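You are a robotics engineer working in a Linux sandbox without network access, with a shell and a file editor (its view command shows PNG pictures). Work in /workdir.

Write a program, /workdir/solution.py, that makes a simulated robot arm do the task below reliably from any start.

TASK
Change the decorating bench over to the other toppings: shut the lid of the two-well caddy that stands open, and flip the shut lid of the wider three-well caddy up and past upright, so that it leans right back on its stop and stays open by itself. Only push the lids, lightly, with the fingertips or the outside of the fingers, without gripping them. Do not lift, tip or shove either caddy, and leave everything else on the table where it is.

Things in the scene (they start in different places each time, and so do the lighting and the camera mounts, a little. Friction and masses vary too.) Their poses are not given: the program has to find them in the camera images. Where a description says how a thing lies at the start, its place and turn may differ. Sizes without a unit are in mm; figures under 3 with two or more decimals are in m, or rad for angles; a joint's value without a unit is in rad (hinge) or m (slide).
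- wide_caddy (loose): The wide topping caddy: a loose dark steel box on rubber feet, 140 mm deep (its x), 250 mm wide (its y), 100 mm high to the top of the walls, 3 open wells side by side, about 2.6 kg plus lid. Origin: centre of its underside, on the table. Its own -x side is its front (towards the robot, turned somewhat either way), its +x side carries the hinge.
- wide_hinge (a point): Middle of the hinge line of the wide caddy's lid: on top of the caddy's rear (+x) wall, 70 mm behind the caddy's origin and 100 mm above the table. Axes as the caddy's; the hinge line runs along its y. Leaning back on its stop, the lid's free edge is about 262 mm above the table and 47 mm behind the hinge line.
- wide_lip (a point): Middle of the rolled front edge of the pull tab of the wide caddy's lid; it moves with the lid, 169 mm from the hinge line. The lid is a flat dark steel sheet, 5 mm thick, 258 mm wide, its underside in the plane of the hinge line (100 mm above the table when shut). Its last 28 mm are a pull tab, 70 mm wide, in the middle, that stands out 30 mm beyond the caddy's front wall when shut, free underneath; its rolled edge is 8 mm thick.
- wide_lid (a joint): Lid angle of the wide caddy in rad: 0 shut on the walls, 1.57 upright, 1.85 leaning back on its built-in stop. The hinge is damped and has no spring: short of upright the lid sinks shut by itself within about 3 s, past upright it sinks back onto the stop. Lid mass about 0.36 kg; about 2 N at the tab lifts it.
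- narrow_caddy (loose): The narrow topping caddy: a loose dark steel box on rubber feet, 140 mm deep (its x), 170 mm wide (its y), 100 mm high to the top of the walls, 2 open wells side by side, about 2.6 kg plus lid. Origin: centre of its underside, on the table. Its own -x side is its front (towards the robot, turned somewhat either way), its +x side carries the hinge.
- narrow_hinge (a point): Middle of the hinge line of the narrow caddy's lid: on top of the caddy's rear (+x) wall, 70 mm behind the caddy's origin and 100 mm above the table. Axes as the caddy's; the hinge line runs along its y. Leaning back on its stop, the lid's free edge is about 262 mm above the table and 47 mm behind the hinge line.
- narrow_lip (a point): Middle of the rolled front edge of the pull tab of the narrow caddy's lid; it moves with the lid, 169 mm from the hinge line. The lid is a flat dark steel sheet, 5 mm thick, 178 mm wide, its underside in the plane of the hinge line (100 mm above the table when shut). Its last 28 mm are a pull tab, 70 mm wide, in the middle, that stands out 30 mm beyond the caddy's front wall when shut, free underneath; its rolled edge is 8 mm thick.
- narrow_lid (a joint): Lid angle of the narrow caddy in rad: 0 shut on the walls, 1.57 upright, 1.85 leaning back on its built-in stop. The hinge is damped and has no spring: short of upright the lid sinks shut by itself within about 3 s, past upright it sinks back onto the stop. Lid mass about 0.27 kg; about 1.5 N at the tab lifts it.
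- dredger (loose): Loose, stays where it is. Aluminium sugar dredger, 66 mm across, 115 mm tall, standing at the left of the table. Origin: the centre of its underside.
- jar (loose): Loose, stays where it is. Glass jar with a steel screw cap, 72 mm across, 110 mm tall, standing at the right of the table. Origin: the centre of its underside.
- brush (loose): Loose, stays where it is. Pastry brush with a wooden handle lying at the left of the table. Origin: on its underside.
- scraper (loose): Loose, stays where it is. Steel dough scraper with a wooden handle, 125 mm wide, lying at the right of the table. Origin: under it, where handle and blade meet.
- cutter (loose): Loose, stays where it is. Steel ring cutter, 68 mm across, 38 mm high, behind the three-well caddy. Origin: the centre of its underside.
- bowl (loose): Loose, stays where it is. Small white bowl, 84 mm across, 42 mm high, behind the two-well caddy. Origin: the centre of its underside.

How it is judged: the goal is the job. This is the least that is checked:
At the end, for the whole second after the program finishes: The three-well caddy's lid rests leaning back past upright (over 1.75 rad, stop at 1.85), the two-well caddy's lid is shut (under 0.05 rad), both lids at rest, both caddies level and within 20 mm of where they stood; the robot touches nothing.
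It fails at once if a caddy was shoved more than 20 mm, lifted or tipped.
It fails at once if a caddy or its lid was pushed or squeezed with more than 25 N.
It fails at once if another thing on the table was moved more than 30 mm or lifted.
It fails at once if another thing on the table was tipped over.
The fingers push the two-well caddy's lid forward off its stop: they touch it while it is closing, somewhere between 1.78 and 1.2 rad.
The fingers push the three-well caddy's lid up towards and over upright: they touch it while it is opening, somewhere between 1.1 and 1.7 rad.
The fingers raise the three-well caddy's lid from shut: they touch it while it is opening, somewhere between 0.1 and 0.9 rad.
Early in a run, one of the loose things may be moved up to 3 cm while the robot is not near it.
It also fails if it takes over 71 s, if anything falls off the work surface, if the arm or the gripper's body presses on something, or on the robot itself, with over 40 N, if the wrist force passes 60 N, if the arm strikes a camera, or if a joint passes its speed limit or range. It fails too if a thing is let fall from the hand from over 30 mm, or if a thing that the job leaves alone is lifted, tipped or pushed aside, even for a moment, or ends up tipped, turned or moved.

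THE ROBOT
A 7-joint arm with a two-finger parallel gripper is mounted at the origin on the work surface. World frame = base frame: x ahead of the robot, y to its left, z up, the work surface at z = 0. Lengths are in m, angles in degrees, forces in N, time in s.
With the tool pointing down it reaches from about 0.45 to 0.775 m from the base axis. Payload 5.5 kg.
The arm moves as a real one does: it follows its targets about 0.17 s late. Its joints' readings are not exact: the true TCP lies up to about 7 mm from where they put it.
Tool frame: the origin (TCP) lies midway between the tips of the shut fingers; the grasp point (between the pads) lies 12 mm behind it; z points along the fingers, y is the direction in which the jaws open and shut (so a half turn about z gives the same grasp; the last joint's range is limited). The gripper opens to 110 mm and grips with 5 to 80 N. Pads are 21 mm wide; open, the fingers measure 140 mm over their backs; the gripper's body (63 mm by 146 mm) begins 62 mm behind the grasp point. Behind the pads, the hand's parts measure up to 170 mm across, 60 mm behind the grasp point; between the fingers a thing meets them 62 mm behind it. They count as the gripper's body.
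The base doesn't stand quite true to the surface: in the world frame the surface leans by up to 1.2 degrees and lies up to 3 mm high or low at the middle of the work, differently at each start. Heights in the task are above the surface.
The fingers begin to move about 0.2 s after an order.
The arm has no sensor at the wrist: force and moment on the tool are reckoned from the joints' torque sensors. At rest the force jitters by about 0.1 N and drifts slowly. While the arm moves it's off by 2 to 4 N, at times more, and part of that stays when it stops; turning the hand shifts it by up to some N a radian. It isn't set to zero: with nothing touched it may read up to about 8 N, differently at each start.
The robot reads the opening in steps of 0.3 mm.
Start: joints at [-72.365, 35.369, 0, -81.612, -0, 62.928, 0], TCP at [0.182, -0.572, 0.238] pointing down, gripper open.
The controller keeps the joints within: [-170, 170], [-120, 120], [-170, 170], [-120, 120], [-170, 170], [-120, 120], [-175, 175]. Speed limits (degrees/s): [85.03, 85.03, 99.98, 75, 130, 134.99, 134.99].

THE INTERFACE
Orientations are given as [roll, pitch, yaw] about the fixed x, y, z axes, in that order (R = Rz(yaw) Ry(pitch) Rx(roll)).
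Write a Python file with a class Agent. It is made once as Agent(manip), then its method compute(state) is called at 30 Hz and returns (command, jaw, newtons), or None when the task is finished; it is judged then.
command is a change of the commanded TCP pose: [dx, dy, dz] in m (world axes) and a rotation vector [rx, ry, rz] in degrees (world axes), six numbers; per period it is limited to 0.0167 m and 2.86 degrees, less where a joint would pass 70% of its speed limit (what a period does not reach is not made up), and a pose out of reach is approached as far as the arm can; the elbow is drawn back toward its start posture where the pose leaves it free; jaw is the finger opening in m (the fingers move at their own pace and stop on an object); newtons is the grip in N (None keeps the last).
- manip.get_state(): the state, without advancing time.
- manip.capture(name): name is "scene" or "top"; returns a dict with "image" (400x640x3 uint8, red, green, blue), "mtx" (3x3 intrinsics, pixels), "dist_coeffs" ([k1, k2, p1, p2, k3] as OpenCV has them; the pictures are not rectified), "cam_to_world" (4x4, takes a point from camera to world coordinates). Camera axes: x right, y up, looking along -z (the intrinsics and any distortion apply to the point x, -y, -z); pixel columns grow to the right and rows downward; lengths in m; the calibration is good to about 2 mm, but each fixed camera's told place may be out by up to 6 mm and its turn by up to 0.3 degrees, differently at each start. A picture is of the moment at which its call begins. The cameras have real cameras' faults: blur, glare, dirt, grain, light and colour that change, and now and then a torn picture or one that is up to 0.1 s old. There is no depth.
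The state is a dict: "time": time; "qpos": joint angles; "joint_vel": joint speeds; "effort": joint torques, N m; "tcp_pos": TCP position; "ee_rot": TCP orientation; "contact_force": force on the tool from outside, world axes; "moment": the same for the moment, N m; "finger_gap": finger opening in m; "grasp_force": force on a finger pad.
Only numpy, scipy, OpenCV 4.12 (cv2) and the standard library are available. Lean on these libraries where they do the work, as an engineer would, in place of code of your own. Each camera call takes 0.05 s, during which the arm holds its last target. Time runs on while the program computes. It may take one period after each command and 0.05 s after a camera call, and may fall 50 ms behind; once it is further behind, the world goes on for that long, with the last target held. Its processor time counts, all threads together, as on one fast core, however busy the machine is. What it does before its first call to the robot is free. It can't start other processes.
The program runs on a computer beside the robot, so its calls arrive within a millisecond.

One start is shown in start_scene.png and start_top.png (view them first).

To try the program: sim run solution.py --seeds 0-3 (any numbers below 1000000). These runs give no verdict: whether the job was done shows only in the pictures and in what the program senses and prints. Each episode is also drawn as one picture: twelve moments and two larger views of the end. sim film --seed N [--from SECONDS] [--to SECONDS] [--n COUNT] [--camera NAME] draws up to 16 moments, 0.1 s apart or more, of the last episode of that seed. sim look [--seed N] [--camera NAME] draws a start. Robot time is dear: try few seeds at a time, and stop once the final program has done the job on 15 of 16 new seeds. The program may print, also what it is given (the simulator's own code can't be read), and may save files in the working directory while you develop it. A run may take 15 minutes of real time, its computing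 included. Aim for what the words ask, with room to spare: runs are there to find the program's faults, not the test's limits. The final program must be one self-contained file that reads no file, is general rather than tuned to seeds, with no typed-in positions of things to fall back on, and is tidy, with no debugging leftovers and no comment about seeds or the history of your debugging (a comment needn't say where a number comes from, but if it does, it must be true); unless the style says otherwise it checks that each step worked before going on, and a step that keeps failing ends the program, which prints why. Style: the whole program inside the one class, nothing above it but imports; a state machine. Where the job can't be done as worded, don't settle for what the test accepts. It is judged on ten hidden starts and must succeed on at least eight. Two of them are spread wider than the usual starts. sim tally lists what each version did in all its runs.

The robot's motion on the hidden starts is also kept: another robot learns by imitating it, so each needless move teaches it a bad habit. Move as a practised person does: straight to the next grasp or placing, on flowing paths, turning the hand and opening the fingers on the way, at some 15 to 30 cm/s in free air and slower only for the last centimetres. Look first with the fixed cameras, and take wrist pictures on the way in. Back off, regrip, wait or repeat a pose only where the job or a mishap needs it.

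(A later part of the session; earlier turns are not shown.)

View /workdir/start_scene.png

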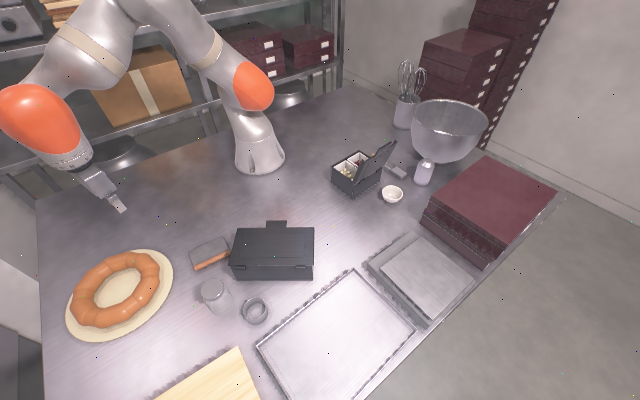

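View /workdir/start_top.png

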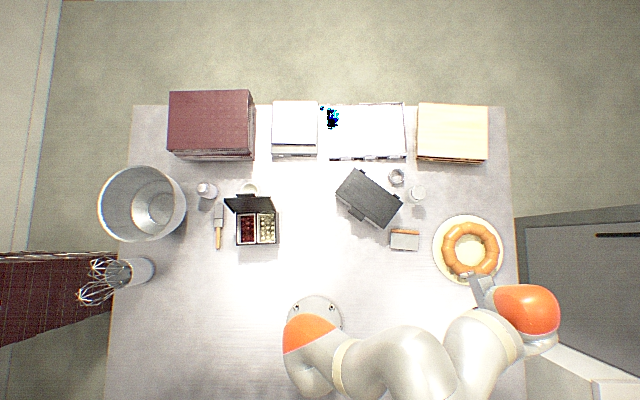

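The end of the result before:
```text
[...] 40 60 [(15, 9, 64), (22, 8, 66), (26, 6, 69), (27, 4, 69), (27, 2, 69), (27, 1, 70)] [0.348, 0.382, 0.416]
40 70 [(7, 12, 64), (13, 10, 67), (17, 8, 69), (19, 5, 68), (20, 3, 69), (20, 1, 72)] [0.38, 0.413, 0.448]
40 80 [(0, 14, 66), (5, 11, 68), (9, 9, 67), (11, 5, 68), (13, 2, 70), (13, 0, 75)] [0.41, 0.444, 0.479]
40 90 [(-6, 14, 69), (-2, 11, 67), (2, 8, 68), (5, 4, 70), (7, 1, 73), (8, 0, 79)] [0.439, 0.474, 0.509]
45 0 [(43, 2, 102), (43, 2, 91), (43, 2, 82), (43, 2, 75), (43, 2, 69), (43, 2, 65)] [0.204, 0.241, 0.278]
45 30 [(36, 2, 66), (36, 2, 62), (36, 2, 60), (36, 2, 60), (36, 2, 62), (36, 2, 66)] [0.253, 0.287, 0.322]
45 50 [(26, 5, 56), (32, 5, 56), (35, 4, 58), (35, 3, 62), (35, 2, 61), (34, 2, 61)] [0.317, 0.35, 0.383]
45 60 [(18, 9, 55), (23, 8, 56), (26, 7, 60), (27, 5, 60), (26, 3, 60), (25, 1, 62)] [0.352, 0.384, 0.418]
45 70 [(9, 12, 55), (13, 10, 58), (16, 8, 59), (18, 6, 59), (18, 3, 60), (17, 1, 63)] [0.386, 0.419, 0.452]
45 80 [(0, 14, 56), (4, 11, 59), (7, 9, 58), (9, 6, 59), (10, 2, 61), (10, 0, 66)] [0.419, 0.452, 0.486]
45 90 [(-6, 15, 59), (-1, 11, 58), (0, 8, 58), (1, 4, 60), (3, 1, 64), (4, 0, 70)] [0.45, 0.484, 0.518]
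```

```bash
cd /workdir; cat > solution.py <<'E'
import itertools
from collections import deque
from types import SimpleNamespace

import cv2
import numpy as np
from scipy.interpolate import BPoly
from scipy.spatial.transform import Rotation


class Agent:
    """Shuts the narrow caddy's lid, then flips the wide caddy's lid open.

    The caddies are found by fitting their outlines to both cameras' pictures.
    The shut fingers draw the open lid forward past upright, then slide under
    the other lid's tab and carry it over. That tab is too near the base to be
    reached head-on, so the hand comes at it slantwise, along the front wall.

    States: survey -> reach -> glance -> confirm -> push (the last four once for
    each lid) -> inspect, and recover after a push that met too much force. A
    state runs when the motion queued before it is used up, and returns the
    next state, or None to end the program.

    A caddy's pose is [x, y, z, yaw]. A hand pose is the TCP position followed
    by a rotation vector from the attitude DOWN. Units are m, rad, s and N.
    """

    # The caddies, in their own frames.
    HINGE = np.array([0.070, 0.0, 0.100])
    STOP = 1.85
    LID_ANGLES = np.linspace(0.0, STOP, 11)

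    # The robot.
    PERIOD = 1 / 30
    DOWN = Rotation.from_euler("y", np.pi)
    SHOULDER = np.array([0.0, 0.0, 0.36])
    UPPER_ARM = 0.42
    WRIST = np.array([0.0, 0.0, -0.283])  # in the tool frame
    SPAN = (0.421, 0.775)  # usable distances from shoulder to wrist

    # Motion.
    FREE_SPEED, PUSH_SPEED, TOUCH_SPEED = 0.28, 0.16, 0.07
    WRIST_SPEED, TURN_SPEED = 0.32, 0.9
    FORCE_LIMIT = 12.0
    TRIM_STEP = 0.007
    TRIES = 3

    # Vision. Each level: blur (pixels), gradient that counts half, outline spacing.
    LEVELS = {"coarse": (1.5, 0.03, 0.02), "fine": (0.7, 0.12, 0.008)}
    CAMERAS = ("top", "scene")
    GOOD_FIT = 0.42

    def __init__(self, manip):
        cv2.setNumThreads(1)
        self.manip = manip
        self.narrow = self._caddy("two-well", 0.170, self.STOP, self._shutting_stroke)
        self.wide = self._caddy("three-well", 0.250, 0.0, self._opening_stroke)
        self.caddies = (self.narrow, self.wide)
        self.target = self.narrow
        self.hand_points, self.hand_radii = self._hand_model()
        self.side = 1  # the end of the wide caddy that the hand comes from
        self.stroke = self.last_stretch = self.top_view = None
        self.failed_looks = 0
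        self.queue = deque()
        self.weights = np.hanning(15)[1:-1]
        self.window = deque(maxlen=len(self.weights))
        self.sent = self.rest_force = self.robot = None
        self.trail = None  # poses sent during the present push
        self.state = self._survey

    def compute(self, state):
        self.robot = state
        if self.sent is None:
            self._hold_here()
        self._watch_force()
        while not self.queue:
            self.state = self.state()
            if self.state is None:
                return None
        return self._next_command(), 0.0, 20.0

    # ---------------------------------------------------------------- states

    def _survey(self):
        """Find both caddies before the arm moves."""
        views = [self._view(camera, frames=3) for camera in self.CAMERAS]
        if all(self._find(caddy, views) for caddy in self.caddies):
            self.side = self._better_side()
            return self._reach
        self.failed_looks += 1
        if self.failed_looks == self.TRIES:
            print("Stopped: the caddies were not found in the pictures.")
            return None
        self._wait(0.5)
        return self._survey

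    def _reach(self):
        """Travel towards the target's lid, keeping the last stretch back for a fresh look."""
        self.trail = None
        self.stroke = self.target.plan()
        way = self._transit(self.window[-1], self.stroke)
        self.queue.extend(way[:-24])
        self.last_stretch = way[-24:]
        return self._glance

    def _glance(self):
        """Take the top picture a little ahead of the other, so that the arm keeps moving."""
        self.top_view = self._view("top")
        self.queue.extend(self.last_stretch[:-16])
        self.last_stretch = self.last_stretch[-16:]
        return self._confirm

    def _confirm(self):
        """Check the step before, and bend the approach if the target has been moved."""
        views = [self.top_view, self._view("scene")]
        if self.target is self.wide and self._see_lid(self.narrow, views) > np.pi / 2:
            return self._retry(self.narrow, "stayed open")
        if self._follow(self.target, views):
            old_start, self.stroke = self.stroke[0], self.target.plan()
            share = np.linspace(0, 1, len(self.last_stretch) + 1)[1:, None]
            self.last_stretch = self.last_stretch + share * (self.stroke[0] - old_start)
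        self.queue.extend(self.last_stretch)
        return self._push

    def _push(self):
        """Move the target's lid past upright; it sinks the rest of the way by itself."""
        self.trail = [self.sent]
        self.queue.extend(self.stroke)
        if self.target is self.narrow and self.wide.lid < self.STOP:
            self.narrow.lid = self.LID_ANGLES[4]  # on its way down as the hand leaves
            self.target = self.wide
            return self._reach
        self._wait(0.6)
        self.failed_looks = 0
        return self._inspect

    def _inspect(self):
        """Finish once both lids are seen at the ends of their travel."""
        self.trail = None
        views = [self._view(camera) for camera in self.CAMERAS]
        shut = self._see_lid(self.narrow, views) == 0.0
        opened = self._see_lid(self.wide, views) == self.STOP
        if shut and opened:
            print("Done: the two-well lid is shut and the three-well lid leans on its stop.")
            return None
        self.failed_looks += 1
        if self.failed_looks <= self.TRIES:
            self._wait(0.4)
            return self._inspect
        if not shut:
            return self._retry(self.narrow, "is not shut")
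        self.wide.trim += self.TRIM_STEP * self._turn(self.wide.pose[3])[:, 0]
        return self._retry(self.wide, "is not on its stop")

    def _recover(self):
        """Start afresh from where the hand came to rest after backing out of a push."""
        self._hold_here()
        views = [self._view(camera) for camera in self.CAMERAS]
        if self._see_lid(self.narrow, views) > np.pi / 2:
            return self._retry(self.narrow, "took too much force")
        if self._see_lid(self.wide, views) < np.pi / 2:
            return self._retry(self.wide, "took too much force")
        return self._inspect

    def _retry(self, caddy, why):
        caddy.failures += 1
        if caddy.failures == self.TRIES:
            print(f"Stopped after {self.TRIES} tries: the {caddy.name} caddy's lid {why}.")
            return None
        print(f"Trying again: the {caddy.name} caddy's lid {why}.")
        self.target = caddy
        return self._reach

    # --------------------------------------------------------- driving the arm

    def _hold_here(self):
        attitude = Rotation.from_euler("xyz", self.robot["ee_rot"], degrees=True)
        self.sent = self._poses(self.robot["tcp_pos"], attitude)
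        self.window.extend([self.sent] * self.window.maxlen)
        self.rest_force = np.array(self.robot["contact_force"])

    def _wait(self, seconds):
        pose = self.queue[-1] if self.queue else self.window[-1]
        self.queue.extend([pose] * round(seconds / self.PERIOD))

    def _next_command(self):
        """Step to a moving average of the queued poses, which rounds corners and speed changes."""
        self.window.append(self.queue.popleft())
        step = np.average(self.window, axis=0, weights=self.weights) - self.sent
        step /= max(1.0, np.linalg.norm(step[:3]) / 0.011, np.linalg.norm(step[3:]) / 0.04)
        before, self.sent = self.sent, self.sent + step
        if self.trail:
            self.trail.append(self.sent)
        turn = self._attitudes(self.sent) * self._attitudes(before).inv()
        return np.r_[step[:3], turn.as_rotvec(degrees=True)]

    def _watch_force(self):
        """Back out of a push that meets far more force than a lid takes."""
        force = self.robot["contact_force"] - self.rest_force
        self.rest_force += 0.02 * force
        size = np.linalg.norm(force)
        if self.trail and size > self.FORCE_LIMIT:
            touched = min(self.caddies, key=lambda c: np.linalg.norm(c.pose[:2] - self.sent[:2]))
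            touched.trim += self.TRIM_STEP * force / size
            self.queue = deque(reversed(self.trail[:-6] or self.trail[:1]))  # the arm lags
            self.window.extend([self.queue[0]] * self.window.maxlen)
            self._wait(1.0)
            self.trail = None
            self.state = self._recover

    # ---------------------------------------------------------------- planning

    def _shutting_stroke(self):
        """Come down behind the narrow lid's tab and draw it forward along its arc."""
        angles = np.linspace(self.STOP + 0.17, 1.25, 20)
        tips = self._arc(angles, 0.169) + [0.016, 0.0, -0.026]
        speeds = np.interp(angles, [1.5, 1.75], [self.PUSH_SPEED, self.TOUCH_SPEED])
        for tilt in np.radians(np.arange(0, 31, 5)):
            attitude = Rotation.from_euler("y", -tilt) * self.DOWN
            poses = self._to_world(self.narrow, tips + [0.026 * np.tan(tilt), 0, 0], attitude)
            if self._spans(poses).max() < self.SPAN[1] - 0.02:
                break
        return self._timed(poses, speeds)

    def _opening_stroke(self, side=None):
        """Slide the fingertips under the wide lid's tab, carry it past upright and draw back.

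        The path is that of the fingertips' upper corner nearest the caddy. The
        hand is swung round towards the caddy's end only as far as the elbow needs.
        """
        side = side or self.side
        angles = np.linspace(0.0, 1.72, 30)
        arc = self._arc(angles, np.interp(angles, [0.5, 1.3], [0.155, 0.140])) + [0, 0.014, 0]
        entry = [[-0.128, 0.062, 0.100], [-0.090, 0.026, 0.062], [-0.085, 0.014, 0.078]]
        corners = np.vstack([entry, arc, arc[-1] + [-0.05, 0.0, 0.01]]) * [1, side, 1]
        lifting = np.interp(angles, [0.0, 0.4], [self.TOUCH_SPEED, self.PUSH_SPEED])
        speeds = np.r_[0.12, 0.12, self.TOUCH_SPEED, lifting, self.PUSH_SPEED]
        risen = np.r_[np.zeros(len(entry)), np.interp(angles, [0.4, 1.6], [0, 1]), 1]
        for first in np.radians(np.arange(34, 91, 2)):
            swings = first + risen * (min(first, np.radians(50)) - first)
            attitudes = self._slanted(side * swings)
            tips = corners - attitudes.apply([-0.0105, -0.015 * side, 0.0])
            poses = self._to_world(self.wide, tips, attitudes)
            if self._spans(poses).min() > self.SPAN[0]:
                break
        return self._timed(poses, speeds)

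    def _slanted(self, swings):
        """Attitudes pointing 45 degrees down, swung round from head-on to a caddy's front.

        The gripper's flat side faces the wall, its lower end twisted a little away.
        """
        roll = np.arctan(np.sin(swings))
        pitch = np.arcsin(np.cos(swings) * np.sqrt(0.5))
        return Rotation.from_euler("XYZ", np.c_[-roll, -pitch, 0.25 * swings]) * self.DOWN

    def _better_side(self):
        """The end of the wide caddy that leaves the hand more room; the nearer one if both do."""
        towards = (self.narrow.pose - self.wide.pose)[:3] @ self._turn(self.wide.pose[3])[:, 1]

        def merit(side):
            poses = self._opening_stroke(side)[:60:4]
            to_wide = self._clearance(poses, self._boxes(self.wide, 0.0), fingers=False).min()
            to_narrow = self._clearance(poses, self._boxes(self.narrow, 0.0)).min()
            return min(to_wide, to_narrow - 0.01, 0.025) + 0.003 * (side * towards > 0)

        return max((-1, 1), key=merit)

    def _transit(self, start, stroke):
        """The least bowed curve into a stroke that stays within reach and clear of the caddies."""
        end = stroke[0]
        length = np.linalg.norm(end[:3] - start[:3])
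        heading = stroke[1, :3] - end[:3]
        lead_in = np.r_[-0.5 * heading[:2] / np.linalg.norm(heading), 0.5] * min(length / 2, 0.1)
        outward = np.r_[(start + end)[:2], 0.0] / np.linalg.norm((start + end)[:2])
        boxes = [box for caddy in self.caddies for box in self._boxes(caddy, caddy.lid)]
        share = np.linspace(0, 1, 40)
        ends = np.minimum(self._clearance(np.array([start, end]), boxes) - 0.003, 0.04)
        room = np.interp(share, [0, 0.15, 0.8, 0.95], [ends[0], 0.04, 0.04, ends[1]])
        options = []
        for out, up in sorted(itertools.product(np.arange(0, 0.13, 0.03), repeat=2), key=sum):
            knots = start + np.outer([0, 0.25, 0.6, 1, 1], end - start)
            knots[1:3, :3] += out * outward
            knots[1:4, 2] += up
            knots[3, :3] += lead_in
            poses = BPoly(knots[:, None], [0, 1])(share)
            spans = self._spans(poses)
            slack = min(spans.min() - self.SPAN[0] + 0.003, self.SPAN[1] + 0.02 - spans.max())
            if slack >= 0 or not options:
                slack = min(slack, (self._clearance(poses, boxes) - room).min())
                options.append((slack, poses))
            if slack >= 0:
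                break
        poses = max(options, key=lambda option: option[0])[1]
        left = np.linalg.norm(poses[:, :3] - end[:3], axis=1)
        return self._timed(poses, np.interp(left, [0.0, 0.08], [0.11, self.FREE_SPEED]))

    def _timed(self, poses, speeds):
        """Resample a path to one pose a period, given the tip's speed towards each pose."""
        tip, turn, wrist = (np.linalg.norm(np.diff(part, axis=0), axis=1)
                            for part in (poses[:, :3], poses[:, 3:], self._wrists(poses)))
        spent = np.max([tip / speeds[1:], turn / self.TURN_SPEED, wrist / self.WRIST_SPEED], axis=0)
        times = np.r_[0.0, np.cumsum(spent)]
        ticks = np.linspace(0.0, times[-1], int(times[-1] / self.PERIOD) + 2)
        return np.column_stack([np.interp(ticks, times, column) for column in poses.T])

    def _clearance(self, poses, boxes, fingers=True):
        """For each pose, the least distance from the hand and wrist to the boxes."""
        used = fingers | (self.hand_points[:, 2] < -0.06)
        points = self.hand_points[used] @ self._attitudes(poses).inv().as_matrix()
        points = (points + poses[:, None, :3]).reshape(-1, 3).T
        gaps = np.inf
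        for centre, axes, half in boxes:
            over = np.abs(axes.T @ (points - centre[:, None])) - half[:, None]
            gap = np.linalg.norm(np.maximum(over, 0), axis=0) + np.minimum(over.max(axis=0), 0)
            gaps = np.minimum(gaps, gap)
        return (gaps.reshape(len(poses), -1) - self.hand_radii[used]).min(axis=1)

    # ---------------------------------------------------------------- geometry

    def _caddy(self, name, width, lid, plan):
        """What is known of a caddy. `offsets` is where each camera sees it relative to
        `pose`; `trim` is a correction to the hand's aim, learnt from failed pushes."""
        shapes = {angle: self._shape(width, angle) for angle in self.LID_ANGLES}
        edges = {(angle, level): self._edges(shapes[angle], spacing)
                 for angle in shapes for level, (_, _, spacing) in self.LEVELS.items()}
        return SimpleNamespace(name=name, lid=lid, plan=plan, shapes=shapes, edges=edges,
                               pose=None, offsets={}, trim=np.zeros(3), failures=0)

    def _shape(self, width, lid):
        """Body, lid and tab as boxes (centre, axes, half sizes) in the caddy's frame."""
        axes = Rotation.from_euler("y", lid).as_matrix()
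        return [
            (np.array([0, 0, 0.052]), np.eye(3), np.array([0.070, width / 2, 0.048])),
            (self.HINGE + axes @ [-0.071, 0, 0.0025], axes,
             np.array([0.071, width / 2 + 0.004, 0.0025])),
            (self.HINGE + axes @ [-0.156, 0, 0.0025], axes, np.array([0.015, 0.035, 0.003])),
        ]

    @staticmethod
    def _edges(boxes, spacing):
        """Points along the boxes' long edges, and the edges' directions there."""
        points, directions = [], []
        for (centre, axes, half), axis in itertools.product(boxes, range(3)):
            count = round(2 * half[axis] / spacing) if half[axis] > 0.01 else 0
            for first, second, index in itertools.product((-1.0, 1.0), (-1.0, 1.0), range(count)):
                place = np.insert([first, second], axis, (2 * index + 1) / count - 1)
                points.append(centre + axes @ (place * half))
                directions.append(axes[:, axis])
        return np.array(points), np.array(directions)

    @staticmethod
    def _hand_model():
        """Points on the fingers and the gripper's body, and balls for the wrist (tool frame)."""
        fingers = itertools.product((-0.0105, 0.0105), (-0.015, 0.015), (0, -0.025, -0.05), [0])
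        body = itertools.product((-0.0315, 0.0315), np.linspace(-0.073, 0.073, 7),
                                 (-0.074, -0.105, -0.14), [0])
        wrist = [(0, 0, -0.18, 0.055), (0, 0, -0.23, 0.07), (0, 0, -0.283, 0.085)]
        model = np.array([*fingers, *body, *wrist])
        return model[:, :3], model[:, 3]

    def _boxes(self, caddy, lid):
        turn = self._turn(caddy.pose[3])
        return [(caddy.pose[:3] + turn @ centre, turn @ axes, half)
                for centre, axes, half in caddy.shapes[lid]]

    def _arc(self, angles, radius):
        return self.HINGE + np.c_[-radius * np.cos(angles), 0 * angles, radius * np.sin(angles)]

    def _to_world(self, caddy, tips, attitudes):
        turn = Rotation.from_euler("z", caddy.pose[3])
        return self._poses(caddy.pose[:3] + caddy.trim + turn.apply(tips), turn * attitudes)

    def _poses(self, tips, attitudes):
        return np.hstack(np.broadcast_arrays(tips, (attitudes * self.DOWN.inv()).as_rotvec()))

    def _attitudes(self, poses):
        return Rotation.from_rotvec(poses[..., 3:]) * self.DOWN

    def _wrists(self, poses):
        return poses[..., :3] + self._attitudes(poses).apply(self.WRIST)

    def _spans(self, poses):
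        return np.linalg.norm(self._wrists(poses) - self.SHOULDER, axis=-1)

    @staticmethod
    def _turn(yaw):
        return cv2.Rodrigues(np.array([0.0, 0.0, yaw]))[0]

    # ------------------------------------------------------------------ vision

    def _view(self, camera, frames=1):
        """A camera's projection, its picture's gradients, and where the arm was at the time.

        The gradients are of log brightness and saturate, so lighting matters little.
        """
        arm = self._arm_balls(self.manip.get_state())
        shots = [self.manip.capture(camera) for _ in range(frames)]
        greys = [cv2.cvtColor(shot["image"], cv2.COLOR_RGB2GRAY) for shot in shots]
        mtx, lens, mount = (np.array(shots[0][k]) for k in ("mtx", "dist_coeffs", "cam_to_world"))
        grey = np.median(greys, axis=0) if frames > 1 else greys[0]
        grey = np.log(cv2.undistort(grey.astype(np.float32), mtx, lens) + 20)
        gradients = {}
        for level, (blur, knee, _) in self.LEVELS.items():
            smooth = cv2.GaussianBlur(grey, (0, 0), blur)
            parts = [cv2.Sobel(smooth, -1, 1 - axis, axis, scale=1 / 8) for axis in (0, 1)]
            gradients[level] = parts / (cv2.magnitude(*parts) + knee)
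        matrix = mtx @ np.diag([1, -1, -1]) @ np.linalg.inv(mount)[:3]
        return SimpleNamespace(camera=camera, eye=mount[:3, 3], matrix=matrix,
                               gradients=gradients, arm=arm)

    def _arm_balls(self, state):
        """Centres and radii of balls that cover the arm."""
        pan, lean = np.radians(state["qpos"][:2])
        elbow = self.SHOULDER + Rotation.from_euler("ZY", [pan, lean]).apply([0, 0, self.UPPER_ARM])
        tip = np.array(state["tcp_pos"])
        wrist = tip + Rotation.from_euler("xyz", state["ee_rot"], degrees=True).apply(self.WRIST)
        links = ((self.SHOULDER, elbow), (elbow, wrist), (wrist, tip))
        centres = np.vstack([np.linspace(start, end, 7) for start, end in links])
        return centres, np.r_[np.full(16, 0.085), 0.065, 0.075, 0.075, 0.03, 0.025]

    def _find(self, caddy, views):
        """Search the bench for a caddy and fix its pose. Returns whether it was found."""
        caddy.offsets = {}
        cells = itertools.product((0.42, 0.60), np.linspace(-0.45, 0.45, 6))
        guesses = [self._search(caddy, views, np.array([x, y, 0, 0]), "coarse", (0.09, 19), (63, 15))
                   for x, y in cells]
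        guesses.sort(key=lambda fit: -fit.score)
        rivals = [[self._search(caddy, [view], guess.pose, "coarse", (0.015, 11), (6, 7))
                   for view in views] for guess in guesses[:3]]
        fits = max(rivals, key=lambda pair: sum(fit.score for fit in pair))
        if np.mean([fit.score for fit in fits]) < self.GOOD_FIT:
            return False
        seen = [self._polish(caddy, [view], fit.pose) for view, fit in zip(views, fits)]

        # The cameras' mounts and the table's height are each a few mm out: take
        # the point nearest to both lines of sight and to the nominal height.
        rows, values = [[0.0, 0.0, 1.0]], [0.0]
        for view, pose in zip(views, seen):
            ray = pose[:3] + [0, 0, self.HINGE[2]] - view.eye
            across = np.eye(3) - np.outer(ray, ray) / (ray @ ray)
            rows.extend(across)
            values.extend(across @ pose[:3])
        caddy.pose = np.r_[np.linalg.lstsq(rows, values, rcond=None)[0], np.mean(seen, axis=0)[3]]
        caddy.offsets = {view.camera: pose - caddy.pose for view, pose in zip(views, seen)}
        return True

    def _follow(self, caddy, views):
        """Update a caddy's pose if it clearly fits better elsewhere. Returns whether it moved."""
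        here = self._search(caddy, views, caddy.pose, "coarse", (0.002, 3), (0, 1))
        near = self._search(caddy, views, caddy.pose, "coarse", (0.036, 25), (12, 9))
        moved = near.score > max(here.score + 0.06, self.GOOD_FIT)
        if moved:
            caddy.pose = self._polish(caddy, views, near.pose)
        return moved

    def _see_lid(self, caddy, views):
        """Note and return the lid angle whose outline fits the pictures best."""
        caddy.lid = max(self.LID_ANGLES, key=lambda lid: self._search(
            caddy, views, caddy.pose, "fine", (0.004, 5), (0, 1), lid).score)
        return caddy.lid

    def _polish(self, caddy, views, pose):
        return self._search(caddy, views, pose, "fine", (0.005, 13), (2, 9)).pose

    def _search(self, caddy, views, pose, level, shift, turn, lid=None):
        """The best fit on a grid round a pose; shift (m) and turn (degrees) are (extent, count)."""
        steps = np.linspace(-shift[0], shift[0], shift[1])
        shifts = np.dstack(np.meshgrid(steps, steps)).reshape(-1, 2)
        lid = caddy.lid if lid is None else lid
        fits = []
        for yaw in np.radians(np.linspace(-turn[0], turn[0], turn[1])):
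            total, count = np.zeros(len(shifts)), 0
            for view in views:
                seen = pose + [0, 0, 0, yaw] + caddy.offsets.get(view.camera, 0.0)
                points, normals = self._outline(caddy, view, seen, lid, level)
                if len(points):
                    total += self._contrast(view, level, points, normals, shifts)
                    count += len(points)
            fits.append(SimpleNamespace(score=total.max() / max(count, 20),
                                        pose=pose + [*shifts[total.argmax()], 0, yaw]))
        return max(fits, key=lambda fit: fit.score)

    def _outline(self, caddy, view, pose, lid, level):
        """World points of a caddy's outline that the arm leaves in sight, with their
        outward normals in the picture."""
        turn = self._turn(pose[3])
        eye = (view.eye - pose[:3]) @ turn
        points, directions = caddy.edges[lid, level]
        rays = points - eye
        rays /= np.linalg.norm(rays, axis=1, keepdims=True)
        across = np.cross(rays, directions)
        left, right = (self._hits(caddy.shapes[lid], eye, rays + nudge * across)
                       for nudge in (0.001, -0.001))
        across[left] *= -1
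        points, rays, across = (part[left != right] @ turn.T for part in (points, rays, across))
        centres, radii = view.arm[0] - view.eye, view.arm[1]
        clear = ((centres ** 2).sum(axis=1) - (rays @ centres.T) ** 2 > radii ** 2).all(axis=1)
        normals = (across[clear] @ np.linalg.inv(view.matrix[:, :3]))[:, :2]
        return points[clear] + pose[:3], normals / np.linalg.norm(normals, axis=1, keepdims=True)

    @staticmethod
    def _hits(boxes, eye, rays):
        """Which of the rays from the eye pass through a box."""
        hit = np.zeros(len(rays), bool)
        for centre, axes, half in boxes:
            slopes = 1 / (axes.T @ rays.T + 1e-12)
            middle, spread = ((centre - eye) @ axes)[:, None] * slopes, half[:, None] * abs(slopes)
            hit |= (middle - spread).max(axis=0) < (middle + spread).min(axis=0)
        return hit

    @staticmethod
    def _contrast(view, level, points, normals, shifts):
        """For each shift on the table, the summed dark-to-light gradient across an outline."""
        placed = np.float32(view.matrix[:, :3] @ points.T + view.matrix[:, 3:])
        moves = np.float32(view.matrix[:, :2] @ shifts.T)
        x, y, depth = placed[:, None, :] + moves[:, :, None]
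        columns, rows = x / depth, y / depth
        return sum(cv2.remap(gradient, columns, rows, cv2.INTER_LINEAR) @ np.float32(normal)
                   for gradient, normal in zip(view.gradients[level], normals.T))
E
cat > off.py <<'E'
# offline: vision on saved pictures + planned paths
import pickle,glob,time,numpy as np
from solution import Agent
import matplotlib; matplotlib.use('Agg')
E
python3 off.py 2>&1 | tail -1
cat > off.py <<'E'
import pickle,glob,time,numpy as np
from solution import Agent
np.set_printoptions(precision=3,suppress=True,linewidth=160)
class M:
    def __init__(s,d): s.d=d; s.i=0
    def get_state(s): return s.d['st']
    def capture(s,n): s.i+=1; return s.d[n][s.i%3]
def plan(a):
    t=time.process_time(); s1=a.narrow.plan(); w1=a._transit(a.sent,s1); t1=time.process_time()
    B=lambda n,w:a._boxes(a.narrow,n)+a._boxes(a.wide,w)
    c1=a._clearance(w1,B(1.85,0.)).min()
    a.narrow.lid=a.LID_ANGLES[4]; t2=time.process_time(); s2=a.wide.plan(); w2=a._transit(s1[-1],s2); t3=time.process_time()
    P=np.vstack([w1,s1,w2,s2]); sp=a._spans(P)
    return dict(side=a.side,T=np.array([len(x)/30 for x in (w1,s1,w2,s2)]),cl=np.array([c1,a._clearance(w2,B(0.,0.)).min(),a._clearance(s2,B(0.,0.)[3:],False).min(),a._clearance(s2,B(0.,0.)[:3]).min()]),span=np.array([sp.min(),sp.max()]),zmax=np.array([w1[:,2].max(),w2[:,2].max()]),cpu=np.array([t1-t,t3-t2]))
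if __name__=='__main__':
  for f in sorted(glob.glob('data/s*.pkl')):
    d=pickle.load(open(f,'rb')); a=Agent(M(d)); a.robot=d['st']; a._hold_here()
    t=time.process_time(); r=a._survey(); print(f,r.__name__,round(time.process_time()-t,2),a.narrow.pose,a.wide.pose)
    print('   ',plan(a))
E
OMP_NUM_THREADS=1 python3 off.py
```

```text
ModuleNotFoundError: No module named 'matplotlib'
data/s0.pkl _reach 0.4 [ 0.464 -0.124  0.003  0.004] [ 0.517  0.133  0.004 -0.009]
    {'side': 1, 'T': array([2.833, 1.333, 2.233, 3.267]), 'cl': array([0.028, 0.038, 0.037, 0.172]), 'span': array([0.42 , 0.676]), 'zmax': array([0.351, 0.243]), 'cpu': array([0.006, 0.005])}
data/s1.pkl _reach 0.38 [ 0.44   0.296 -0.001  0.305] [ 0.526 -0.264 -0.003  0.563]
    {'side': -1, 'T': array([4.1  , 1.333, 3.233, 3.267]), 'cl': array([0.028, 0.038, 0.035, 0.474]), 'span': array([0.452, 0.711]), 'zmax': array([0.348, 0.238]), 'cpu': array([0.006, 0.003])}
data/s2.pkl _reach 0.38 [ 0.499 -0.16   0.002 -0.589] [ 0.489  0.261  0.001 -0.083]
    {'side': 1, 'T': array([2.333, 1.333, 2.933, 3.267]), 'cl': array([0.029, 0.038, 0.035, 0.333]), 'span': array([0.438, 0.708]), 'zmax': array([0.251, 0.279]), 'cpu': array([0.004, 0.006])}
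data/s3.pkl _reach 0.38 [0.402 0.262 0.001 0.127] [ 0.516 -0.264  0.    -0.284]
    {'side': -1, 'T': array([3.867, 1.333, 2.567, 3.267]), 'cl': array([0.028, 0.038, 0.036, 0.379]), 'span': array([0.317, 0.658]), 'zmax': array([0.35 , 0.235]), 'cpu': array([0.006, 0.005])}
data/s4.pkl _reach 0.39 [ 0.454 -0.208  0.002 -0.428] [ 0.495  0.235  0.    -0.009]
    {'side': 1, 'T': array([2.333, 1.333, 2.733, 3.267]), 'cl': array([0.029, 0.038, 0.035, 0.326]), 'span': array([0.421, 0.697]), 'zmax': array([0.324, 0.241]), 'cpu': array([0.005, 0.004])}
data/s5.pkl _reach 0.39 [ 0.432  0.335  0.001 -0.454] [ 0.483 -0.201 -0.001 -0.367]
    {'side': -1, 'T': array([3.6  , 1.333, 2.667, 3.267]), 'cl': array([0.029, 0.038, 0.018, 0.4  ]), 'span': array([0.319, 0.654]), 'zmax': array([0.25 , 0.235]), 'cpu': array([0.002, 0.009])}
data/s6.pkl _reach 0.37 [0.529 0.19  0.    0.266] [ 0.518 -0.283  0.    -0.035]
    {'side': -1, 'T': array([3.9  , 1.333, 2.9  , 3.267]), 'cl': array([0.028, 0.038, 0.035, 0.363]), 'span': array([0.426, 0.748]), 'zmax': array([0.349, 0.257]), 'cpu': array([0.006, 0.004])}
data/s7.pkl _reach 0.37 [0.509 0.184 0.002 0.096] [ 0.536 -0.115  0.002 -0.41 ]
    {'side': -1, 'T': array([3.8  , 1.333, 2.233, 3.267]), 'cl': array([0.028, 0.022, 0.004, 0.169]), 'span': array([0.419, 0.725]), 'zmax': array([0.35 , 0.236]), 'cpu': array([0.006, 0.011])}
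```

```bash
cd /workdir; ls; cat > dbg.py <<'E'
from off import *
for i in (3,5,7):
    d=pickle.load(open(f'data/s{i}.pkl','rb')); a=Agent(M(d)); a.robot=d['st']; a._hold_here(); a._survey()
    s1=a.narrow.plan(); w1=a._transit(a.sent,s1); a.narrow.lid=a.LID_ANGLES[4]; s2=a.wide.plan(); w2=a._transit(s1[-1],s2)
    print(i,[round(a._spans(x).min(),3) for x in (w1,s1,w2,s2)])
    print(np.c_[w2,a._spans(w2),a._wrists(w2)][::8])
    for s in (-1,1):
        p=a._opening_stroke(s)[:60:4]
        print(s,p[0],a._clearance(p,a._boxes(a.wide,0.),False).min(),a._clearance(p,a._boxes(a.narrow,0.)).min())
E
OMP_NUM_THREADS=1 python3 dbg.py
```

```text
att.py
data
fit0.png
fit2.png
fit4.png
fit6.png
g.png
g.py
grab.py
m_scene0.png
m_scene4.png
m_top.png
mont.py
off.py
pics
solution.py
start_scene.png
start_top.png
vis.py
3 [np.float64(0.482), np.float64(0.534), np.float64(0.317), np.float64(0.423)]
[[ 0.435  0.267  0.235  0.     0.     0.127  0.534  0.435  0.267  0.518]
 [ 0.427  0.205  0.219  0.061 -0.063  0.046  0.472  0.409  0.187  0.501]
 [ 0.418  0.143  0.204  0.123 -0.127 -0.035  0.415  0.382  0.109  0.482]
 [ 0.409  0.08   0.189  0.185 -0.191 -0.117  0.368  0.352  0.031  0.463]
 [ 0.398  0.016  0.176  0.247 -0.255 -0.199  0.334  0.321 -0.045  0.442]
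 [ 0.387 -0.049  0.163  0.31  -0.32  -0.282  0.318  0.288 -0.12   0.419]
 [ 0.375 -0.115  0.151  0.374 -0.387 -0.367  0.322  0.255 -0.194  0.394]
 [ 0.364 -0.183  0.138  0.44  -0.455 -0.454  0.347  0.221 -0.268  0.367]
 [ 0.355 -0.249  0.121  0.505 -0.522 -0.539  0.387  0.19  -0.336  0.335]
 [ 0.356 -0.289  0.101  0.548 -0.567 -0.596  0.42   0.178 -0.376  0.303]]
-1 [ 0.363 -0.291  0.087  0.555 -0.574 -0.605] 0.037097712454289715 0.3794733126925435
1 [ 0.398 -0.159  0.092 -0.775  0.131  0.11 ] 0.01076431773174241 0.1438143258939899
5 [np.float64(0.445), np.float64(0.584), np.float64(0.319), np.float64(0.425)]
[[ 0.461  0.32   0.235  0.     0.    -0.454  0.584  0.461  0.32   0.518]
 [ 0.447  0.263  0.22   0.083 -0.025 -0.483  0.517  0.434  0.242  0.502]
 [ 0.431  0.205  0.205  0.166 -0.051 -0.513  0.455  0.406  0.164  0.484]
 [ 0.415  0.147  0.191  0.249 -0.076 -0.543  0.4    0.376  0.086  0.465]
 [ 0.398  0.089  0.179  0.331 -0.101 -0.572  0.357  0.346  0.01   0.445]
 [ 0.381  0.03   0.167  0.414 -0.126 -0.602  0.328  0.315 -0.066  0.425]
 [ 0.363 -0.029  0.155  0.497 -0.152 -0.631  0.319  0.283 -0.142  0.402]
 [ 0.345 -0.088  0.144  0.582 -0.177 -0.661  0.332  0.251 -0.216  0.378]
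 [ 0.328 -0.148  0.13   0.667 -0.204 -0.692  0.364  0.219 -0.29   0.35 ]
 [ 0.318 -0.198  0.112  0.741 -0.226 -0.718  0.404  0.197 -0.35   0.318]]
-1 [ 0.326 -0.213  0.089  0.769 -0.235 -0.728] 0.017605292904974156 0.3995862005409621
1 [ 0.374 -0.086  0.09  -0.774  0.136  0.032] 0.012473508315786778 0.13230270988474535
7 [np.float64(0.529), np.float64(0.595), np.float64(0.419), np.float64(0.424)]
[[ 0.542  0.187  0.236  0.     0.     0.096  0.595  0.542  0.187  0.519]
 [ 0.569  0.145  0.216  0.12  -0.005 -0.032  0.594  0.567  0.111  0.497]
 [ 0.567  0.099  0.196  0.243 -0.01  -0.162  0.571  0.559  0.032  0.471]
 [ 0.547  0.055  0.18   0.357 -0.015 -0.284  0.537  0.528 -0.042  0.445]
 [ 0.515  0.012  0.166  0.463 -0.02  -0.397  0.501  0.485 -0.109  0.42 ]
 [ 0.477 -0.028  0.154  0.562 -0.024 -0.503  0.467  0.433 -0.171  0.394]
 [ 0.435 -0.066  0.141  0.656 -0.028 -0.603  0.439  0.376 -0.226  0.367]
 [ 0.394 -0.102  0.125  0.745 -0.032 -0.697  0.422  0.319 -0.275  0.336]
 [ 0.374 -0.121  0.101  0.803 -0.034 -0.759  0.421  0.288 -0.302  0.302]]
-1 [ 0.377 -0.121  0.095  0.805 -0.035 -0.762] 0.003983168514507508 0.16899618668681
1 [ 0.434  0.004  0.09  -0.75  -0.234 -0.028] 0.03577176162597557 -0.0032850971100622656
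```

```bash
cd /workdir; cat > ed.py <<'E'
s=open('solution.py').read()
a=s.index('    def _transit('); b=s.index('    def _timed(')
s=s[:a]+'''    def _transit(self, start, stroke):
        """The least bowed curve into a stroke that stays within reach and clear of the caddies.

        The wrist's path is bowed from a straight line towards an arc round the base, and upwards.
        """
        end = stroke[0]
        share = np.linspace(0, 1, 40)
        progress, hump, late = BPoly(np.array(
            [[0, 0.25, 0.6, 1, 1], [0, 0.7, 1, 1, 0], [0, 0, 0, 1, 0]]).T[:, None], [0, 1])(share).T
        wrists = self._wrists(np.array([start, end]))
        line = wrists[0] + np.outer(progress, wrists[1] - wrists[0])
        first, last = wrists[:, 0] + 1j * wrists[:, 1]
        swept = first * (last / first) ** progress
        arc = np.c_[swept.real, swept.imag, line[:, 2]]

        direct = start + np.outer(progress, end - start)
        heading = stroke[1, :2] - end[:2]
        lead_in = np.r_[-heading / np.linalg.norm(heading), 1.0]
        lead_in *= min(np.linalg.norm(end[:3] - start[:3]) / 4, 0.04)
        direct[:, :3] += line - self._wrists(direct) + np.outer(late, lead_in)

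        boxes = [box for caddy in self.caddies for box in self._boxes(caddy, caddy.lid)]
        ends = np.minimum(self._clearance(np.array([start, end]), boxes) - 0.003, 0.04)
        room = np.interp(share, [0, 0.15, 0.7, 0.9], [ends[0], 0.04, 0.04, ends[1]])
        options = []
        bows = itertools.product(np.linspace(0, 1.25, 6), np.linspace(0, 0.15, 7))
        for bow, rise in sorted(bows, key=lambda pair: pair[0] + 8 * pair[1]):
            poses = direct.copy()
            poses[:, :3] += bow * (arc - line) + np.outer(hump, [0, 0, rise])
            spans = self._spans(poses)
            if options and not self.SPAN[0] - 0.02 < spans.min() < spans.max() < self.SPAN[1]:
                continue
            excess = 1 - np.clip(spans, *self.SPAN) / spans
            poses[:, :3] -= excess[:, None] * (self._wrists(poses) - self.SHOULDER)
            slack = (self._clearance(poses, boxes) - room).min()
            options.append((min(slack, spans.min() - self.SPAN[0] + 0.02), poses))
            if options[-1][0] >= 0:
                break
        poses = max(options, key=lambda option: option[0])[1]
        left = np.linalg.norm(poses[:, :3] - end[:3], axis=1)
        return self._timed(poses, np.interp(left, [0.0, 0.08], [0.11, self.FREE_SPEED]))

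'''+s[b:]
s=s.replace('SPAN = (0.421, 0.775)','SPAN = (0.421, 0.79)').replace('self.SPAN[1] - 0.02:','self.SPAN[1] - 0.035:')
s=s.replace('[0.155, 0.140])) + [0, 0.014, 0]','[0.155, 0.140])) + [0, 0.016, 0]')
s=s.replace('[[-0.128, 0.062, 0.100], [-0.090, 0.026, 0.062], [-0.085, 0.014, 0.078]]','[[-0.130, 0.020, 0.072], [-0.088, 0.016, 0.057], [-0.085, 0.016, 0.070]]')
open('solution.py','w').write(s)
E
python3 ed.py; OMP_NUM_THREADS=1 python3 off.py
cat > mc.py <<'E'
from off import *
import cv2
d=pickle.load(open('data/s0.pkl','rb')); a=Agent(M(d)); a.robot=d['st']; a._hold_here()
g=np.random.default_rng(0); R=[]
while len(R)<400:
    s=g.choice([-1,1])
    w=np.array([g.uniform(.46,.56),s*g.uniform(.09,.31),0,g.uniform(-.7,.7)]); n=np.array([g.uniform(.39,.56),-s*g.uniform(.1,.35),0,g.uniform(-.7,.7)])
    if np.hypot(*w[:2])<.5 or np.hypot(*n[:2])<.45: continue
    if cv2.rotatedRectangleIntersection((tuple(w[:2]),(.2,.285),np.degrees(w[3])),(tuple(n[:2]),(.2,.205),np.degrees(n[3])))[0]: continue
    a.wide.pose=w;a.narrow.pose=n;a.narrow.lid=1.85;a.side=a._better_side(); r=plan(a)
    R.append(np.r_[r['cl'],r['span'],r['zmax'],r['cpu'],r['T'].sum(),a.side,w[[0,1,3]],n[[0,1,3]]])
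R=np.array(R); print('clear w1,w2,body-wide,hand-narrow | span | zmax | cpu | T'); print(np.percentile(R[:,:11],[0,1,5,50,95,100],axis=0))
print(R[np.argsort(R[:,:4].min(1))[:12]][:,[0,1,2,3,4,11,12,13,14,15,16,17]])
E
OMP_NUM_THREADS=1 python3 mc.py
```

```text
data/s0.pkl _reach 0.41 [ 0.464 -0.124  0.003  0.004] [ 0.517  0.133  0.004 -0.009]
    {'side': 1, 'T': array([2.733, 1.333, 2.3  , 3.1  ]), 'cl': array([0.028, 0.031, 0.03 , 0.175]), 'span': array([0.421, 0.67 ]), 'zmax': array([0.326, 0.245]), 'cpu': array([0.006, 0.015])}
data/s1.pkl _reach 0.41 [ 0.44   0.296 -0.001  0.305] [ 0.526 -0.264 -0.003  0.563]
    {'side': -1, 'T': array([4.2  , 1.333, 3.267, 3.1  ]), 'cl': array([0.029, 0.033, 0.025, 0.476]), 'span': array([0.438, 0.709]), 'zmax': array([0.244, 0.239]), 'cpu': array([0.006, 0.019])}
data/s2.pkl _reach 0.39 [ 0.499 -0.16   0.002 -0.589] [ 0.489  0.261  0.001 -0.083]
    {'side': 1, 'T': array([2.4  , 1.333, 2.8  , 3.1  ]), 'cl': array([0.029, 0.033, 0.025, 0.335]), 'span': array([0.438, 0.709]), 'zmax': array([0.305, 0.243]), 'cpu': array([0.005, 0.019])}
data/s3.pkl _reach 0.38 [0.402 0.262 0.001 0.127] [ 0.516 -0.264  0.    -0.284]
    {'side': -1, 'T': array([3.767, 1.333, 2.9  , 3.1  ]), 'cl': array([0.029, 0.03 , 0.028, 0.38 ]), 'span': array([0.421, 0.652]), 'zmax': array([0.245, 0.242]), 'cpu': array([0.004, 0.012])}
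data/s4.pkl _reach 0.38 [ 0.454 -0.208  0.002 -0.428] [ 0.495  0.235  0.    -0.009]
    {'side': 1, 'T': array([2.333, 1.333, 2.833, 3.1  ]), 'cl': array([0.029, 0.033, 0.025, 0.327]), 'span': array([0.421, 0.695]), 'zmax': array([0.324, 0.242]), 'cpu': array([0.007, 0.012])}
data/s5.pkl _reach 0.39 [ 0.432  0.335  0.001 -0.454] [ 0.483 -0.201 -0.001 -0.367]
    {'side': -1, 'T': array([3.567, 1.333, 3.067, 3.1  ]), 'cl': array([0.029, 0.025, 0.01 , 0.401]), 'span': array([0.421, 0.653]), 'zmax': array([0.246, 0.255]), 'cpu': array([0.002, 0.015])}
data/s6.pkl _reach 0.39 [0.529 0.19  0.    0.266] [ 0.518 -0.283  0.    -0.035]
    {'side': -1, 'T': array([3.9  , 1.333, 2.833, 3.1  ]), 'cl': array([0.027, 0.034, 0.025, 0.364]), 'span': array([0.421, 0.747]), 'zmax': array([0.343, 0.241]), 'cpu': array([0.008, 0.017])}
data/s7.pkl _reach 0.39 [0.509 0.184 0.002 0.096] [ 0.536 -0.115  0.002 -0.41 ]
    {'side': -1, 'T': array([3.767, 1.333, 2.333, 3.1  ]), 'cl': array([ 0.029,  0.022, -0.   ,  0.167]), 'span': array([0.42 , 0.721]), 'zmax': array([0.246, 0.244]), 'cpu': array([0.006, 0.018])}
clear w1,w2,body-wide,hand-narrow | span | zmax | cpu | T
[[ 0.023 -0.021 -0.     0.016  0.34   0.621  0.243  0.234  0.001  0.003  8.367]
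 [ 0.023 -0.002 -0.     0.035  0.38   0.621  0.244  0.234  0.001  0.006  8.467]
 [ 0.025  0.026  0.008  0.07   0.421  0.622  0.245  0.234  0.002  0.01   8.767]
 [ 0.028  0.033  0.025  0.316  0.421  0.703  0.323  0.241  0.006  0.017 10.   ]
 [ 0.029  0.034  0.028  0.477  0.473  0.757  0.343  0.255  0.009  0.023 11.668]
 [ 0.029  0.04   0.03   0.545  0.527  0.769  0.363  0.262  0.01   0.027 12.5  ]]
[[ 0.029 -0.021 -0.     0.109  0.34  -1.     0.507 -0.114 -0.653  0.48   0.162  0.194]
 [ 0.029 -0.01  -0.     0.146  0.356 -1.     0.487 -0.132 -0.575  0.485  0.153 -0.111]
 [ 0.029 -0.004 -0.     0.15   0.368  1.     0.511  0.108  0.527  0.504 -0.183 -0.452]
 [ 0.028 -0.002 -0.     0.161  0.384  1.     0.478  0.155  0.505  0.475 -0.122  0.32 ]
 [ 0.027 -0.002 -0.     0.162  0.38  -1.     0.52  -0.174 -0.687  0.466  0.167  0.693]
 [ 0.028 -0.002 -0.     0.156  0.38   1.     0.544  0.108  0.584  0.463 -0.224 -0.301]
 [ 0.028 -0.002 -0.     0.134  0.377  1.     0.504  0.136  0.548  0.424 -0.162 -0.191]
 [ 0.029  0.004 -0.     0.149  0.399 -1.     0.521 -0.16  -0.57   0.442  0.149  0.063]
 [ 0.028  0.007 -0.     0.151  0.402  1.     0.533  0.129  0.508  0.482 -0.175 -0.108]
 [ 0.028  0.029 -0.     0.176  0.421  1.     0.491  0.18   0.444  0.44  -0.139 -0.102]
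 [ 0.027  0.028  0.001  0.18   0.421  1.     0.533  0.21   0.609  0.529 -0.101  0.5  ]
 [ 0.029  0.027  0.001  0.13   0.421  1.     0.555  0.102  0.395  0.428 -0.184 -0.653]]
```

```bash
cd /workdir; cat > ed.py <<'E'
s=open('solution.py').read()
a=s.index('    def _opening_stroke('); b=s.index('    def _transit(')
s=s[:a]+'''    def _opening_stroke(self, stance=None):
        """Slide the fingertips under the wide lid's tab, carry it past upright and draw back.

        The path is that of the fingertips' corner nearest the caddy. The hand
        is swung round towards the caddy's end only as far as the elbow needs.
        """
        side, twist = stance or self.stance
        angles = np.linspace(0.0, 1.72, 30)
        arc = self._arc(angles, np.interp(angles, [0.5, 1.3], [0.155, 0.140])) + [0, 0.016, 0]
        entry = [[-0.130, 0.020, 0.072], [-0.088, 0.016, 0.057], [-0.085, 0.016, 0.070]]
        corners = np.vstack([entry, arc, arc[-1] + [-0.05, 0.0, 0.01]]) * [1, side, 1]
        lifting = np.interp(angles, [0.0, 0.4], [self.TOUCH_SPEED, self.PUSH_SPEED])
        speeds = np.r_[0.12, 0.12, self.TOUCH_SPEED, lifting, self.PUSH_SPEED]
        risen = np.r_[np.zeros(len(entry)), np.interp(angles, [0.3, 1.5], [0, 1]), 1]
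        for first in np.radians(np.arange(34, 91, 2)):
            swings = first + risen * (min(first, np.radians(50)) - first)
            attitudes = self._slanted(side * swings, side * twist)
            tips = corners - attitudes.apply([-0.0105, -0.015 * side, 0.0])
            poses = self._to_world(self.wide, tips, attitudes)
            if self._spans(poses).min() > self.SPAN[0]:
                break
        return self._timed(poses, speeds)

    def _slanted(self, swings, twist):
        """Attitudes pointing 45 degrees down, swung round from head-on to a caddy's front.

        The gripper's flat side faces the wall; the twist turns its lower end away from it.
        """
        roll = np.arctan(np.sin(swings))
        pitch = np.arcsin(np.cos(swings) * np.sqrt(0.5))
        return Rotation.from_euler("XYZ", np.c_[-roll, -pitch, np.full_like(roll, twist)]) * self.DOWN

    def _best_stance(self):
        """The side and twist that leave the hand room, with the least travel and turning."""
        towards = (self.narrow.pose - self.wide.pose)[:3] @ self._turn(self.wide.pose[3])[:, 1]

        def merit(stance):
            side, twist = stance
            poses = self._opening_stroke(stance)[:40:3]
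            to_wide = self._clearance(poses, self._boxes(self.wide, 0.0), fingers=False).min()
            to_narrow = self._clearance(poses, self._boxes(self.narrow, 0.0)).min()
            unreached = max(self.SPAN[0] - self._spans(poses).min(), 0.0)
            room = min(to_wide, 0.7 * to_narrow, 0.02)
            return room - unreached - 0.005 * twist + 0.002 * (side * towards > 0)

        return max(itertools.product((-1, 1), np.radians([15, 35, 55, 75])), key=merit)

'''+s[b:]
s=s.replace("self.side = 1  # the end of the wide caddy that the hand comes from","self.stance = None  # side and twist of the hand at the wide caddy")
s=s.replace("self.side = self._better_side()","self.stance = self._best_stance()")
open('solution.py','w').write(s)
s=open('off.py').read()
s=s.replace("side=a.side","side=a.stance[0]*np.degrees(a.stance[1]),lid=quasi(a,s2)")
s=s.replace("def plan(a):",'''import itertools
F=np.array(list(itertools.product(np.linspace(-.0105,.0105,6),np.linspace(-.015,.015,7),-np.linspace(0,.07,24))))
Bd=np.array(list(itertools.product((-.0315,0,.0315),np.linspace(-.073,.073,20),-np.linspace(.074,.14,8))))
def quasi(a,s2):
    # lid angle that the fingers hold up, and the body's distance to that lid
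    T=a._turn(a.wide.pose[3]); m=9; top=0
    for p in s2[::3]:
        R=a._attitudes(p); f=(R.apply(F)+p[:3]-a.wide.pose[:3])@T-a.HINGE; b=(R.apply(Bd)+p[:3]-a.wide.pose[:3])@T
        r=np.hypot(f[:,0],f[:,2]); k=(r<.142)|((r<.171)&(abs(f[:,1])<.035))
        th=max(0,np.arctan2(f[k,2],-f[k,0]).max()) if k.any() else 0; top=max(top,th)
        for c,A,h in a._shape(.25,th):
            q=abs((b-c)@A)-h; m=min(m,(np.linalg.norm(np.maximum(q,0),axis=1)+np.minimum(q.max(1),0)).min())
    return np.array([m,top])
def plan(a):''')
open('off.py','w').write(s)
s=open('mc.py').read().replace("a.side=a._better_side()","a.stance=a._best_stance()").replace("a.side,","r['side'],").replace("r=plan(a)","r=plan(a); r['cl'][2]=r['lid'][0]")
open('mc.py','w').write(s)
E
python3 ed.py; export OMP_NUM_THREADS=1; python3 off.py; python3 mc.py
```

```text
data/s0.pkl _reach 0.44 [ 0.464 -0.124  0.003  0.004] [ 0.517  0.133  0.004 -0.009]
    {'side': np.float64(14.999999999999998), 'lid': array([0.029, 1.667]), 'T': array([2.733, 1.333, 2.3  , 3.1  ]), 'cl': array([0.028, 0.03 , 0.03 , 0.175]), 'span': array([0.421, 0.67 ]), 'zmax': array([0.326, 0.245]), 'cpu': array([0.006, 0.015])}
data/s1.pkl _reach 0.4 [ 0.44   0.296 -0.001  0.305] [ 0.526 -0.264 -0.003  0.563]
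    {'side': np.float64(-14.999999999999998), 'lid': array([0.026, 1.667]), 'T': array([4.2  , 1.333, 3.267, 3.1  ]), 'cl': array([0.029, 0.033, 0.026, 0.474]), 'span': array([0.437, 0.709]), 'zmax': array([0.244, 0.239]), 'cpu': array([0.006, 0.02 ])}
data/s2.pkl _reach 0.41 [ 0.499 -0.16   0.002 -0.589] [ 0.489  0.261  0.001 -0.083]
    {'side': np.float64(14.999999999999998), 'lid': array([0.026, 1.667]), 'T': array([2.4  , 1.333, 2.8  , 3.1  ]), 'cl': array([0.029, 0.033, 0.026, 0.333]), 'span': array([0.437, 0.709]), 'zmax': array([0.305, 0.243]), 'cpu': array([0.004, 0.017])}
data/s3.pkl _reach 0.42 [0.402 0.262 0.001 0.127] [ 0.516 -0.264  0.    -0.284]
    {'side': np.float64(-14.999999999999998), 'lid': array([0.029, 1.667]), 'T': array([3.767, 1.333, 2.9  , 3.1  ]), 'cl': array([0.029, 0.029, 0.029, 0.38 ]), 'span': array([0.421, 0.652]), 'zmax': array([0.245, 0.242]), 'cpu': array([0.004, 0.012])}
data/s4.pkl _reach 0.42 [ 0.454 -0.208  0.002 -0.428] [ 0.495  0.235  0.    -0.009]
    {'side': np.float64(14.999999999999998), 'lid': array([0.026, 1.667]), 'T': array([2.333, 1.333, 2.8  , 3.1  ]), 'cl': array([0.029, 0.033, 0.026, 0.325]), 'span': array([0.421, 0.695]), 'zmax': array([0.324, 0.242]), 'cpu': array([0.006, 0.012])}
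data/s5.pkl _reach 0.43 [ 0.432  0.335  0.001 -0.454] [ 0.483 -0.201 -0.001 -0.367]
    {'side': np.float64(-14.999999999999998), 'lid': array([0.008, 1.667]), 'T': array([3.567, 1.333, 3.067, 3.1  ]), 'cl': array([0.029, 0.026, 0.009, 0.402]), 'span': array([0.421, 0.653]), 'zmax': array([0.246, 0.255]), 'cpu': array([0.002, 0.018])}
data/s6.pkl _reach 0.39 [0.529 0.19  0.    0.266] [ 0.518 -0.283  0.    -0.035]
    {'side': np.float64(-14.999999999999998), 'lid': array([0.026, 1.667]), 'T': array([3.9  , 1.333, 2.833, 3.1  ]), 'cl': array([0.027, 0.034, 0.026, 0.362]), 'span': array([0.421, 0.747]), 'zmax': array([0.343, 0.241]), 'cpu': array([0.008, 0.017])}
data/s7.pkl _reach 0.41 [0.509 0.184 0.002 0.096] [ 0.536 -0.115  0.002 -0.41 ]
    {'side': np.float64(55.0), 'lid': array([0.017, 1.667]), 'T': array([3.767, 1.333, 1.733, 3.1  ]), 'cl': array([0.029, 0.032, 0.018, 0.022]), 'span': array([0.421, 0.721]), 'zmax': array([0.246, 0.258]), 'cpu': array([0.006, 0.013])}
clear w1,w2,body-wide,hand-narrow | span | zmax | cpu | T
[[ 0.023  0.003  0.001 -0.001  0.421  0.621  0.243  0.234  0.001  0.003  8.1  ]
 [ 0.023  0.016  0.006  0.009  0.421  0.621  0.244  0.234  0.001  0.006  8.466]
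 [ 0.025  0.026  0.011  0.04   0.421  0.621  0.245  0.234  0.001  0.01   8.7  ]
 [ 0.028  0.033  0.026  0.313  0.421  0.703  0.323  0.241  0.006  0.017  9.967]
 [ 0.029  0.034  0.029  0.476  0.471  0.757  0.343  0.256  0.008  0.023 11.667]
 [ 0.029  0.04   0.029  0.544  0.526  0.769  0.363  0.262  0.011  0.026 12.5  ]]
[[  0.028   0.003   0.013  -0.001   0.421 -15.      0.491   0.18    0.444   0.44   -0.139  -0.102]
 [  0.028   0.003   0.01    0.001   0.421 -75.      0.504   0.136   0.548   0.424  -0.162  -0.191]
 [  0.028   0.029   0.001   0.015   0.421 -75.      0.478   0.155   0.505   0.475  -0.122   0.32 ]
 [  0.029   0.027   0.002   0.053   0.421  15.      0.462  -0.218  -0.432   0.556   0.127  -0.067]
 [  0.028   0.029   0.002   0.056   0.421 -15.      0.48    0.182   0.346   0.475  -0.19    0.545]
 [  0.029   0.012   0.016   0.002   0.421  75.      0.521  -0.16   -0.57    0.442   0.149   0.063]
 [  0.029   0.016   0.022   0.004   0.421  75.      0.507  -0.114  -0.653   0.48    0.162   0.194]
 [  0.029   0.03    0.006   0.053   0.421  15.      0.496  -0.139  -0.305   0.548   0.204  -0.16 ]
 [  0.026   0.027   0.006   0.23    0.421 -15.      0.48   -0.191  -0.357   0.513   0.146   0.54 ]
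 [  0.029   0.026   0.006   0.342   0.421 -15.      0.498  -0.146  -0.27    0.485   0.299  -0.082]
 [  0.027   0.027   0.006   0.319   0.421  15.      0.472   0.211   0.398   0.461  -0.221   0.344]
 [  0.029   0.025   0.006   0.415   0.421 -15.      0.466  -0.21   -0.389   0.509   0.304  -0.355]]
```

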